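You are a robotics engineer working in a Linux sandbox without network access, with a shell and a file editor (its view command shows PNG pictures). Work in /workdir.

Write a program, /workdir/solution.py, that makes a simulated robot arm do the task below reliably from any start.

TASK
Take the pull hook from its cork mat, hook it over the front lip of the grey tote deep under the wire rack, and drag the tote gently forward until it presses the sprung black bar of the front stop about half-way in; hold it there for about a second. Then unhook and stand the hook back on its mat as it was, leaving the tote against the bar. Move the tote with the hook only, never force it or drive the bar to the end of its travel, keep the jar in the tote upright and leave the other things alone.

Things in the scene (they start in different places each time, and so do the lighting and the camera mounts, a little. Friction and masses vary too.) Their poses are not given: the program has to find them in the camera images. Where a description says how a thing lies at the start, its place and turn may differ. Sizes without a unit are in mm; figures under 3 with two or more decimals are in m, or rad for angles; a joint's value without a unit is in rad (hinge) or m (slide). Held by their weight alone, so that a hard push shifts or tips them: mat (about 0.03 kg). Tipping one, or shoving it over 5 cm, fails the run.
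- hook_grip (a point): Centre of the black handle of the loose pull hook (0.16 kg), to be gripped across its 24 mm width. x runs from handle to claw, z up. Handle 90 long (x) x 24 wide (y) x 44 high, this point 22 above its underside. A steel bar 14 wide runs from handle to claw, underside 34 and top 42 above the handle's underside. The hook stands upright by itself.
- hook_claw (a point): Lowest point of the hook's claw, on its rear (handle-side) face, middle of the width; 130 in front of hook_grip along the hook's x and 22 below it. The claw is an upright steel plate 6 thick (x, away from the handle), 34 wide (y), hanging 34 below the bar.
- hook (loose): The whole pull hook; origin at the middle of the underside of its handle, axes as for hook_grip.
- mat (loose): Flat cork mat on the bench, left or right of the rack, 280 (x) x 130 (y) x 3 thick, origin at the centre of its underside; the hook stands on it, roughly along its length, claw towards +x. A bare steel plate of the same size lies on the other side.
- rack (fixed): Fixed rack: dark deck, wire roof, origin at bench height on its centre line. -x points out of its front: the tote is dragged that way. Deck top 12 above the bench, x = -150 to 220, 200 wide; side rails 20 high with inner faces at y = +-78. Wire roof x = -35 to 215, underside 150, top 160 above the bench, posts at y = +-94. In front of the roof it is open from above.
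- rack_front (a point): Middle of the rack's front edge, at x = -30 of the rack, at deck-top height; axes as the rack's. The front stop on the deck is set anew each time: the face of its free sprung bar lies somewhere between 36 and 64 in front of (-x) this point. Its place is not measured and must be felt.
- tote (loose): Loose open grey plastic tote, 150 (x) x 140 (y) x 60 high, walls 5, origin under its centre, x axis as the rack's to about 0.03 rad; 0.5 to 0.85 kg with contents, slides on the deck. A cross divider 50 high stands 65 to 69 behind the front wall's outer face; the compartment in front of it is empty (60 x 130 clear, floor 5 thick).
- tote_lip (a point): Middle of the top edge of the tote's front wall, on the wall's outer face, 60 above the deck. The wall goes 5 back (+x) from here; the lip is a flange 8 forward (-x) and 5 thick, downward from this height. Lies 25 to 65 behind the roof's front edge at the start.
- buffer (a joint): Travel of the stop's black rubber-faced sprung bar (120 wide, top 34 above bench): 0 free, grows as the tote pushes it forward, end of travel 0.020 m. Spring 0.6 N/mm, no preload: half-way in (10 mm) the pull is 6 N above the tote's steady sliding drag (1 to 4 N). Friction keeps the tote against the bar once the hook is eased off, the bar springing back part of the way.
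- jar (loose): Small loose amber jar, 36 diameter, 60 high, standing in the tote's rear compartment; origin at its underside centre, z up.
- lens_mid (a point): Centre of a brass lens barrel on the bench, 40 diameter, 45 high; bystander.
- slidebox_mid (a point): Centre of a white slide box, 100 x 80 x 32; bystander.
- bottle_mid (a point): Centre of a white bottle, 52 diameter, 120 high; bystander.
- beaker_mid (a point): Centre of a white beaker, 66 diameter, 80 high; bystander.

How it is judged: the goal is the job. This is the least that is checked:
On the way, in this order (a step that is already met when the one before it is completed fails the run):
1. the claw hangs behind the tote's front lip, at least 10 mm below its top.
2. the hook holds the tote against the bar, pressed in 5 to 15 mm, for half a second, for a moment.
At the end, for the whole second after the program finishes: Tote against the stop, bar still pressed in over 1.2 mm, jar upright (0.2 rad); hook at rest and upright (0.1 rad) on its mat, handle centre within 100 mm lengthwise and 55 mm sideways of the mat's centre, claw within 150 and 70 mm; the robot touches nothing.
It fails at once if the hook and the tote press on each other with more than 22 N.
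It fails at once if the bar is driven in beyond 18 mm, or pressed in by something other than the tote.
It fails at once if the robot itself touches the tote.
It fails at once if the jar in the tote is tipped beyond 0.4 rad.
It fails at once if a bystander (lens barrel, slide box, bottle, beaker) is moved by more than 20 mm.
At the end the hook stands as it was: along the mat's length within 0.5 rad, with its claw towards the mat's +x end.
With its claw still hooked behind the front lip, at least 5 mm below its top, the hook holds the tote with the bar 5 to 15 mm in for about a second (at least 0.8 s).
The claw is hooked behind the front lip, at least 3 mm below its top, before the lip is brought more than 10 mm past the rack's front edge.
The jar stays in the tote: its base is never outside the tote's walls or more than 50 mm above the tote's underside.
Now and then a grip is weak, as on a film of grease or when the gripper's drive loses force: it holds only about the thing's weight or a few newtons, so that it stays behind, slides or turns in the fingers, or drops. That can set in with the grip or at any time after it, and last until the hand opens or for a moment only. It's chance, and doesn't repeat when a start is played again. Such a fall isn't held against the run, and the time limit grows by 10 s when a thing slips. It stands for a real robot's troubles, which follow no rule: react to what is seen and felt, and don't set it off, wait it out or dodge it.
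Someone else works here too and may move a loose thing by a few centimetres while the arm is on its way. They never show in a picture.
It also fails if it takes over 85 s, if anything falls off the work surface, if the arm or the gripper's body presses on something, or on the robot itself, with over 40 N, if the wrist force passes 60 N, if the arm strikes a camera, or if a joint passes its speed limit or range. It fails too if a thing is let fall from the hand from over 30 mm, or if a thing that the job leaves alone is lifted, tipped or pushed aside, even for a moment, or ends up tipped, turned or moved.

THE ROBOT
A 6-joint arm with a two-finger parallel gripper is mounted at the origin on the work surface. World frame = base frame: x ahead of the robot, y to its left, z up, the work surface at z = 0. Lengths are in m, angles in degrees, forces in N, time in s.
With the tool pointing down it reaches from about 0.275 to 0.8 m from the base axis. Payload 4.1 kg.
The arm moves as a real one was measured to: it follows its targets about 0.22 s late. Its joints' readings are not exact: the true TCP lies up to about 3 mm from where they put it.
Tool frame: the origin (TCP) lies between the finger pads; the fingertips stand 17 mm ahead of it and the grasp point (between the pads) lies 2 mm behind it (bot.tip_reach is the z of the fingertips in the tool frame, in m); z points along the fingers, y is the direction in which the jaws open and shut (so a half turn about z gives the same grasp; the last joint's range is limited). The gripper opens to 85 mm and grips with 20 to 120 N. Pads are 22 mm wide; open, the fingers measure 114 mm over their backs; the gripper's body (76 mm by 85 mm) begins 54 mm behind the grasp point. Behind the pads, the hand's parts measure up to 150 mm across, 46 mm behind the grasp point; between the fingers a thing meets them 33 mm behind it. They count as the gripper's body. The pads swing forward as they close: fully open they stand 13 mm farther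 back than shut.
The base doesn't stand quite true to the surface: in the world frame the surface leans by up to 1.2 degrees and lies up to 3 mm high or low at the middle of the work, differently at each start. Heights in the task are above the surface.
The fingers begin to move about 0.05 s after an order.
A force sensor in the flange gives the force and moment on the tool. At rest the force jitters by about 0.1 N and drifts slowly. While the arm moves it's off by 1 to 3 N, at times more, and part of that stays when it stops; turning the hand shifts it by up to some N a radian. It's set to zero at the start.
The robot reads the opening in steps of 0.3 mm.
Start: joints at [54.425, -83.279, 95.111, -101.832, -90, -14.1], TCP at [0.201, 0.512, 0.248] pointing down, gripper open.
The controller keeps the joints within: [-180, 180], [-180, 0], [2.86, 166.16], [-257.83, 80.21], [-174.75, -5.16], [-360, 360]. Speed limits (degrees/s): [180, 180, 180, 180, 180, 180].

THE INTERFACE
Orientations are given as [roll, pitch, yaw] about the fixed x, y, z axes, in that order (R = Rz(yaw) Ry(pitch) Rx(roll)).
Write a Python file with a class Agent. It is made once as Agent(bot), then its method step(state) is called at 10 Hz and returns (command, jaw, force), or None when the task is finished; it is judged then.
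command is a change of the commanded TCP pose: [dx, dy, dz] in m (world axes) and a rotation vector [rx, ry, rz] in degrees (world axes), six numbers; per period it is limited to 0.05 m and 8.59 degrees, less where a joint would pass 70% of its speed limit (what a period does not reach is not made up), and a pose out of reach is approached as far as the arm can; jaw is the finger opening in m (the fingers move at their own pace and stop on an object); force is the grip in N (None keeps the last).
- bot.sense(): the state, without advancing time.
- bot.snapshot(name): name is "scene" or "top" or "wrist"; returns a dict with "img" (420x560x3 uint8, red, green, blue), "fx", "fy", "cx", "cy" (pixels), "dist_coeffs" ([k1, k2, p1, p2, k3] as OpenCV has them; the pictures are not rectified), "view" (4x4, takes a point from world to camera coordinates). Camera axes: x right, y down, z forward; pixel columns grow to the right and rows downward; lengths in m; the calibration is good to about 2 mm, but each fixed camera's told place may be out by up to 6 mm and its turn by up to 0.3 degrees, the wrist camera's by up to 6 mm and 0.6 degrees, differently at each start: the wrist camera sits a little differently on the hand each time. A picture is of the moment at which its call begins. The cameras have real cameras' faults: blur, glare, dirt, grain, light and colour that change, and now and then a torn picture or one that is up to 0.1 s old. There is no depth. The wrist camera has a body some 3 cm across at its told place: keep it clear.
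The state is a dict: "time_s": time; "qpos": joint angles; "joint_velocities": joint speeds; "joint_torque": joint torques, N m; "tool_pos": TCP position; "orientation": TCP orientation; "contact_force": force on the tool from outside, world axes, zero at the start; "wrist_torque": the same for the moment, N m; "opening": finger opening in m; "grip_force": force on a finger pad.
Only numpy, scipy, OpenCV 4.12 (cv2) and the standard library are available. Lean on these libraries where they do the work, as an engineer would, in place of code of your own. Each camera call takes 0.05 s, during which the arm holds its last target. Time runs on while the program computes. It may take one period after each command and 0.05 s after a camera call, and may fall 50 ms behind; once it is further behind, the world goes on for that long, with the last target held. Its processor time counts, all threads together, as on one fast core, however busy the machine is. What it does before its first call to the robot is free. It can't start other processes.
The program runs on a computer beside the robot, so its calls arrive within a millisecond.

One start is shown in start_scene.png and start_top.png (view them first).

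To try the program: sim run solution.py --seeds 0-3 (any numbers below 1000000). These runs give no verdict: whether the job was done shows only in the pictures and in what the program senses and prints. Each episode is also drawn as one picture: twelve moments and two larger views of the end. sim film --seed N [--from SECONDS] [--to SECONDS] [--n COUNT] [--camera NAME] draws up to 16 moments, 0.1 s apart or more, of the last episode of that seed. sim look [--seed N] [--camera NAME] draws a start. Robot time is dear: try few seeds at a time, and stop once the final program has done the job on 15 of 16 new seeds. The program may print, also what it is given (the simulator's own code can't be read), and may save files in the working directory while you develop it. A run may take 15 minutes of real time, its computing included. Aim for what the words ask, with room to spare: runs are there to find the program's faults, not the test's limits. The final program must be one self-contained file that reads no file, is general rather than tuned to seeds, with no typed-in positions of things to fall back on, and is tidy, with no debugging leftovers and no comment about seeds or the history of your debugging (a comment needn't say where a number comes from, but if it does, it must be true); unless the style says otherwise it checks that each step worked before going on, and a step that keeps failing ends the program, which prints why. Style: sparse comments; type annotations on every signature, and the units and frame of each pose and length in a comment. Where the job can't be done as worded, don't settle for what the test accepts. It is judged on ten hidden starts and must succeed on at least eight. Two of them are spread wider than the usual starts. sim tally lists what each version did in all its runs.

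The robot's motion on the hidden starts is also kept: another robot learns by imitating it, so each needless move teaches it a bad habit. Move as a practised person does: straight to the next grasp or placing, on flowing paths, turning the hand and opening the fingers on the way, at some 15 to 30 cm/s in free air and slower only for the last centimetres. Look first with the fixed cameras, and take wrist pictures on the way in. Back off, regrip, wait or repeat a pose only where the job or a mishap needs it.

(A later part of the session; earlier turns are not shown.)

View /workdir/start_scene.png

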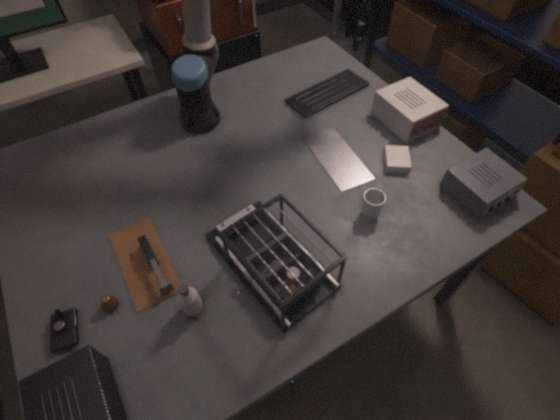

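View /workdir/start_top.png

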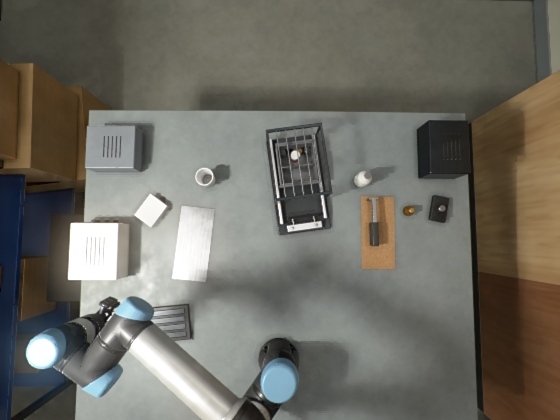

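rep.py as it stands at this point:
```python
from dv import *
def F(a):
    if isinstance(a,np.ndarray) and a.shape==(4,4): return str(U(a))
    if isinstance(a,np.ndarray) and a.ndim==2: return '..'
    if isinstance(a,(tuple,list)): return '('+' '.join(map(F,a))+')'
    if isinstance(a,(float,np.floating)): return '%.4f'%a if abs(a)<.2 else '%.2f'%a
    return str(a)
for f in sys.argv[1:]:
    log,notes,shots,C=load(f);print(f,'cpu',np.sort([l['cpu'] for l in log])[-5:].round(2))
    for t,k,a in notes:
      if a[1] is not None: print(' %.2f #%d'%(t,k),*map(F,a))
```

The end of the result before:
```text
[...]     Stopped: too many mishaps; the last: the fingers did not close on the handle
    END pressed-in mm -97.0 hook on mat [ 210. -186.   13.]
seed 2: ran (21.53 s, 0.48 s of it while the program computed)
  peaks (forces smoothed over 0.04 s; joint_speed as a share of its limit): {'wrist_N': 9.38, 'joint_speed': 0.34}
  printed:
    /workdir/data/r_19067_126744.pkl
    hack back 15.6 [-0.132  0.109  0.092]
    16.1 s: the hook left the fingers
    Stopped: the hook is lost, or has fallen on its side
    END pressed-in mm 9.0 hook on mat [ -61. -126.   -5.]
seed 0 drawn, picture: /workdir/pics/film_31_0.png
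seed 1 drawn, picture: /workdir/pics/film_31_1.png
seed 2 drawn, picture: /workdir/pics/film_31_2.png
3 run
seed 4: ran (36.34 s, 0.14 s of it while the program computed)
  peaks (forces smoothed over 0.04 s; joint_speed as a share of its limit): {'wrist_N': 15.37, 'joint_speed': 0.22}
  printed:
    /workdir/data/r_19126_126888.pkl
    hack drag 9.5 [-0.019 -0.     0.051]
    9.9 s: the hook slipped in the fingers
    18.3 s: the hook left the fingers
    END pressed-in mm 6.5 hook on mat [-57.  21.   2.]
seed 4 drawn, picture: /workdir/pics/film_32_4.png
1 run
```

```bash
cd /workdir; export OPENBLAS_NUM_THREADS=1; python3 rep.py data/r_* | grep -v " mat \| mount "
```

View /workdir/pics/film_31_1.png

View /workdir/pics/film_31_2.png

View /workdir/pics/film_31_0.png

```text
data/r_19067_124600.pkl cpu [0.15 0.18 0.21 0.27 0.45]
 0.00 #0 cal [-2.5  1.7 -2.   0.  -0.   0. ] 0.77
 0.00 #1 survey [ 411.5 -347.     0.    -1.5    0.     0. ] [ 465.  -354.6    3.  -179.8   -0.     0. ] 0.92
 0.00 #1 rack [ 608.7 -147.6    1.2   -8.7    0.1   -0. ] 0.93 -0.1150 4.00
 3.77 #2 look [ 461.5 -364.7    2.7  176.6    0.    -0.1] 0.73 0.61
 4.17 #3 look [ 461.5 -362.7    2.7  177.2   -0.    -0.1] 0.76 0.65
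 4.53 #4 look [ 461.6 -362.7    2.6  177.2    0.    -0. ] 0.79 0.64
 4.78 #5 look [ 461.5 -362.6    2.8  177.1    0.    -0. ] 0.84 0.65
 6.03 #6 grip [ 0.1  0.  -0.4  0.  -0.  -0. ] [ 0.8 -0.1  1.2  0.  -0.1  0. ] 0.87
 10.82 #12 look [ 503.5 -159.1   35.9   85.1    0.     0.1] 0.32 0.34
 11.97 #13 look [ 508.2 -131.8   34.2   82.     0.     0.1] 0.34 0.33
 13.20 #14 look [ 404.5 -197.1    8.9   49.8  -11.4   -1.2] 0.77 0.60
 13.25 #15 look [ 403.9 -196.5   10.    49.8  -11.1    0.1] 0.73 0.60
 13.66 #16 look [ 403.9 -196.5   10.    49.9  -11.1    0.1] 0.72 0.60
 14.01 #17 look [ 404.3 -196.4   10.3   49.8  -11.1    0.1] 0.69 0.58
 14.36 #18 look [ 406.7 -196.1   10.4   50.6  -11.1   -0.1] 0.58 0.50
 14.71 #19 look [ 404.8 -197.3    9.8   49.8  -11.1    0.1] 0.63 0.55
 14.96 #20 look [ 404.9 -197.5    9.5   49.8  -11.4    0.1] 0.56 0.55
 16.21 #21 grip [ 4.6  0.  -2.4 -0.  -9.4  0. ] [ 5.6 -0.1 -1.8  0.2 -9.4 -0. ] 0.65
 17.66 #24 lip 0.0130 5.64
 18.21 #25 rackw [ 627.4 -150.1    1.2   -8.1    0.1    0.3] 0.84
 18.56 #26 rackw [ 624.5 -149.4    1.    -7.7    0.     0.6] 0.67
 18.81 #27 rackw [ 605.4 -147.4    0.4   -8.3    0.2    0.8] 0.48
 19.06 #28 rackw [ 613.2 -149.5    1.6   -8.2    0.1    0.9] 0.40
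 25.11 #43 felt .. 0.0752 0.0830 7.19
 30.01 #51 lip -0.0770 7.20
 30.01 #52 lip -0.0770 7.18
 33.16 #56 look [ 462.5 -358.4    2.1 -179.7   -0.2   -0.2] 0.76 0.60
data/r_19067_126744.pkl cpu [0.15 0.17 0.23 0.38 0.68]
 0.00 #0 cal [-3.7  0.4  1.8  0.1 -0.  -0. ] 0.76
 0.00 #1 survey [456.2 438.2   0.   -5.6   0.    0. ] [398.7 450.2   3.  -12.    0.   -0. ] 0.96
 0.00 #1 rack [636.1  76.2   0.5  -7.4   0.    0. ] 0.85 -0.1200 3.84
 1.78 #2 look [391.3 445.6  10.7 -12.2   0.    0. ] 0.89 0.47
 2.18 #3 look [391.2 445.7  10.6 -11.8   0.1   0.1] 0.83 0.53
 2.53 #4 look [391.7 445.2   7.5 -11.5  -0.2   0.2] 0.85 0.56
 2.78 #5 look [391.6 446.2   9.8 -11.8  -0.1   0.2] 0.84 0.60
 4.03 #6 grip [-0.1 -0.  -0.5 -0.   0.   0. ] [ 0.5  0.9 -1.6 -0.5  0.1 -0. ] 0.80
 5.83 #10 lip 0.0050 6.22
 6.38 #11 rackw [628.8  77.    2.3  -7.2   0.2  -0.3] 0.75
 6.73 #12 rackw [629.2  77.3   2.2  -7.2   0.3  -0. ] 0.71
 6.98 #13 rackw [630.5  76.9   2.5  -7.4  -0.1   0.4] 0.74
 7.23 #14 rackw [630.3  76.9   2.8  -7.4  -0.2   0.4] 0.72
 12.48 #27 felt .. 0.0705 0.0697 8.19
 15.73 #32 held [ -1.4   0.  -11.9   0.    1.3  -0. ]
 17.73 #34 look [386.8 297.7   3.  -16.    0.1   0.2] 0.1695 0.1690
 18.94 #35 look [379.7 299.7   3.  -15.8   0.1   0.2] 0.25 0.21
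 20.18 #36 look [378.9 299.9   3.7 -15.9   0.1   0.2] 0.29 0.23
data/r_19067_127077.pkl cpu [0.17 0.19 0.21 0.37 0.68]
 0.00 #0 cal [-1.8 -4.2 -1.1  0.1 -0.  -0. ] 0.78
 0.00 #1 survey [419.  232.4   0.   -4.2   0.    0. ] [391.9 236.4   3.  -10.2   0.    0. ] 0.86
 0.00 #1 rack [572.4 -20.8  -0.1   7.4   0.1   0.1] 0.83 -0.1285 4.00
 2.18 #2 look [395.6 229.5   5.6 -10.1   0.2  -0.1] 0.81 0.48
 2.59 #3 look [395.9 229.    6.   -9.9   0.4  -0.1] 0.70 0.47
 2.94 #4 look [395.3 229.4   6.3 -10.1   0.5  -0.1] 0.82 0.40
 3.19 #5 look [395.9 229.2   6.5 -10.    0.6  -0.1] 0.70 0.44
 4.44 #6 grip [-0.1  0.  -0.4 -0.   0.   0. ] [ 2.9 -0.1 -0.6  0.3  0.1  0. ] 0.92
 5.99 #9 lip 0.0120 7.46
 6.54 #10 rackw [589.8 -25.   -0.1   7.8   0.2   0.1] 0.72
 6.89 #11 rackw [579.5 -26.4  -0.1   7.8   0.5   0.2] 0.63
 7.14 #12 rackw [578.4 -26.5   0.2   7.8   1.    0.1] 0.65
 7.39 #13 rackw [578.2 -26.1   1.4   8.    0.6   0.4] 0.65
 8.94 #14 look [441.5 -45.3  36.2  10.7   0.5   0.2] 0.42 0.30
 10.09 #15 look [614.6  25.4  12.7   7.2   0.5   0.1] 0.67 0.41
 10.14 #16 look [562.4  87.   75.9  20.2  17.3   4.1] 0.37 0.46
 10.49 #17 look [563.1  87.   75.7  20.4  17.3   4.1] 0.33 0.45
 10.84 #18 look [561.3  86.4  76.3  20.4  17.3   4.1] 0.38 0.44
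 11.19 #19 look [563.5  87.1  75.7  20.6  17.3   4.2] 0.37 0.44
 11.54 #20 look [561.3  86.4  76.3  20.5  17.3   4.1] 0.40 0.44
 11.89 #21 look [561.7  86.5  76.2  20.4  17.3   4.1] 0.38 0.45
 12.24 #22 look [561.8  86.5  76.2  20.5  17.3   4.1] 0.41 0.45
 12.59 #23 look [563.1  87.   75.8  20.5  17.3   4.1] 0.31 0.45
 12.94 #24 look [562.9  86.9  75.8  20.5  17.3   4.2] 0.34 0.46
 13.29 #25 look [563.3  87.   75.7  20.5  17.3   4.1] 0.35 0.44
 14.94 #26 look [607.8  24.4  59.6   9.6  17.7   0.2] 0.97 0.58
 14.99 #27 look [619.8  25.8  59.8   9.6  17.7   0.2] 1.00 0.64
 15.24 #28 look [620.6  25.7  60.2   9.6  17.7   0.2] 0.96 0.64
 17.99 #29 look [621.2  25.5  62.1   9.3  17.7   0.2] 1.00 0.66
 18.04 #30 look [621.1  25.7  60.4   9.4  17.7   0.2] 0.99 0.65
 18.29 #31 look [621.   25.6  60.4   9.3  17.7   0.2] 1.00 0.65
 21.04 #32 look [620.9  25.7  61.    9.3  17.7   0.2] 1.00 0.65
 21.09 #33 look [621.   25.8  60.2   9.3  17.7   0.2] 1.00 0.66
 21.34 #34 look [621.   25.8  60.3   9.4  17.7   0.2] 0.99 0.66
 24.09 #35 look [621.   25.6  61.3   9.3  17.7   0.2] 1.00 0.65
 24.14 #36 look [620.9  25.7  60.3   9.3  17.7   0.2] 1.00 0.65
 24.39 #37 look [621.   25.7  60.3   9.3  17.7   0.2] 1.00 0.65
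data/r_19126_126888.pkl cpu [0.07 0.15 0.19 0.21 0.37]
 0.00 #0 cal [ 1.6 -0.1  4.3  0.1 -0.  -0. ] 0.77
 0.00 #1 survey [538.7 259.9   0.    1.5   0.    0. ] [481.4 287.2   3.    3.7  -0.    0. ] 0.98
 0.00 #1 rack [673.9   5.   -1.1  -7.6   0.   -0.1] 0.91 -0.1220 4.00
 2.04 #2 look [480.  284.5   4.    4.8   0.3   0. ] 0.78 0.55
 2.39 #3 look [480.  284.6   4.8   4.8   0.5   0.1] 0.89 0.54
 2.74 #4 look [480.  284.5   5.2   4.8   0.6   0.1] 0.88 0.57
 2.99 #5 look [480.6 284.6   4.8   4.8   0.6   0.1] 0.86 0.58
 4.24 #6 grip [-0.2 -0.  -0.4 -0.   0.  -0. ] [ 1.4  0.1  0.8  0.1 -0.   0. ] 0.99
 5.79 #9 lip 0.0230 7.98
 6.34 #10 rackw [676.6   3.7   1.4  -6.9   0.1   0.1] 0.87
 6.69 #11 rackw [677.3   3.6   1.4  -6.8   0.3   0.3] 0.59
 6.94 #12 rackw [676.7   3.6   1.4  -6.7   0.7   0.1] 0.67
 7.19 #13 rackw [676.3   3.6   1.   -6.7   0.6   0.5] 0.67
 9.89 #19 held [ 14.8  -0.1 -23.7   0.   -7.5   0. ]
 9.94 #20 held [ 13.5  -0.1 -17.4   0.   -4.7   0. ]
 11.89 #21 held [ 3.5 -0.  -3.3 -0.   3.6  0. ]
 16.04 #22 look [480.5 275.2   5.9   4.7   0.8   0.1] 0.91 0.57
 16.09 #23 look [480.5 275.3   5.3   4.8   0.8   0.1] 0.92 0.57
 16.34 #24 look [480.5 275.3   5.3   4.7   0.8   0.1] 0.92 0.58
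 17.59 #25 grip [-0.2 -0.  -0.4 -0.   0.  -0. ] [ 1.6 -0.1  0.4  0.2 -0.   0. ] 0.99
 19.69 #27 look [480.6 275.1   5.9   5.2   0.9   0.1] 0.94 0.57
 19.74 #28 look [480.6 275.1   5.3   5.3   0.9   0. ] 0.89 0.57
 19.99 #29 look [480.6 275.1   5.3   5.3   0.9   0. ] 0.93 0.57
 21.24 #30 grip [-0.2 -0.  -0.4 -0.   0.  -0. ] [ 1.6 -0.1  0.3  0.2 -0.   0. ] 0.99
 22.69 #33 lip -0.0550 8.24
 22.69 #34 lip -0.0550 8.14
 23.29 #35 rackw [676.3   3.8   0.9  -6.8   0.5   0.2] 0.76
 23.64 #36 rackw [675.9   3.8   1.   -6.9   0.5   0.6] 0.60
 23.89 #37 rackw [676.1   3.7   1.2  -7.    0.5   0.9] 0.61
 24.14 #38 rackw [676.3   3.8   1.3  -6.9   0.4   1. ] 0.57
 28.24 #48 felt .. 0.0715 0.0707 7.60
 31.49 #53 lip -0.0830 6.59
 34.99 #57 look [481.2 275.7   5.2   4.4   0.9   0. ] 0.91 0.57
```

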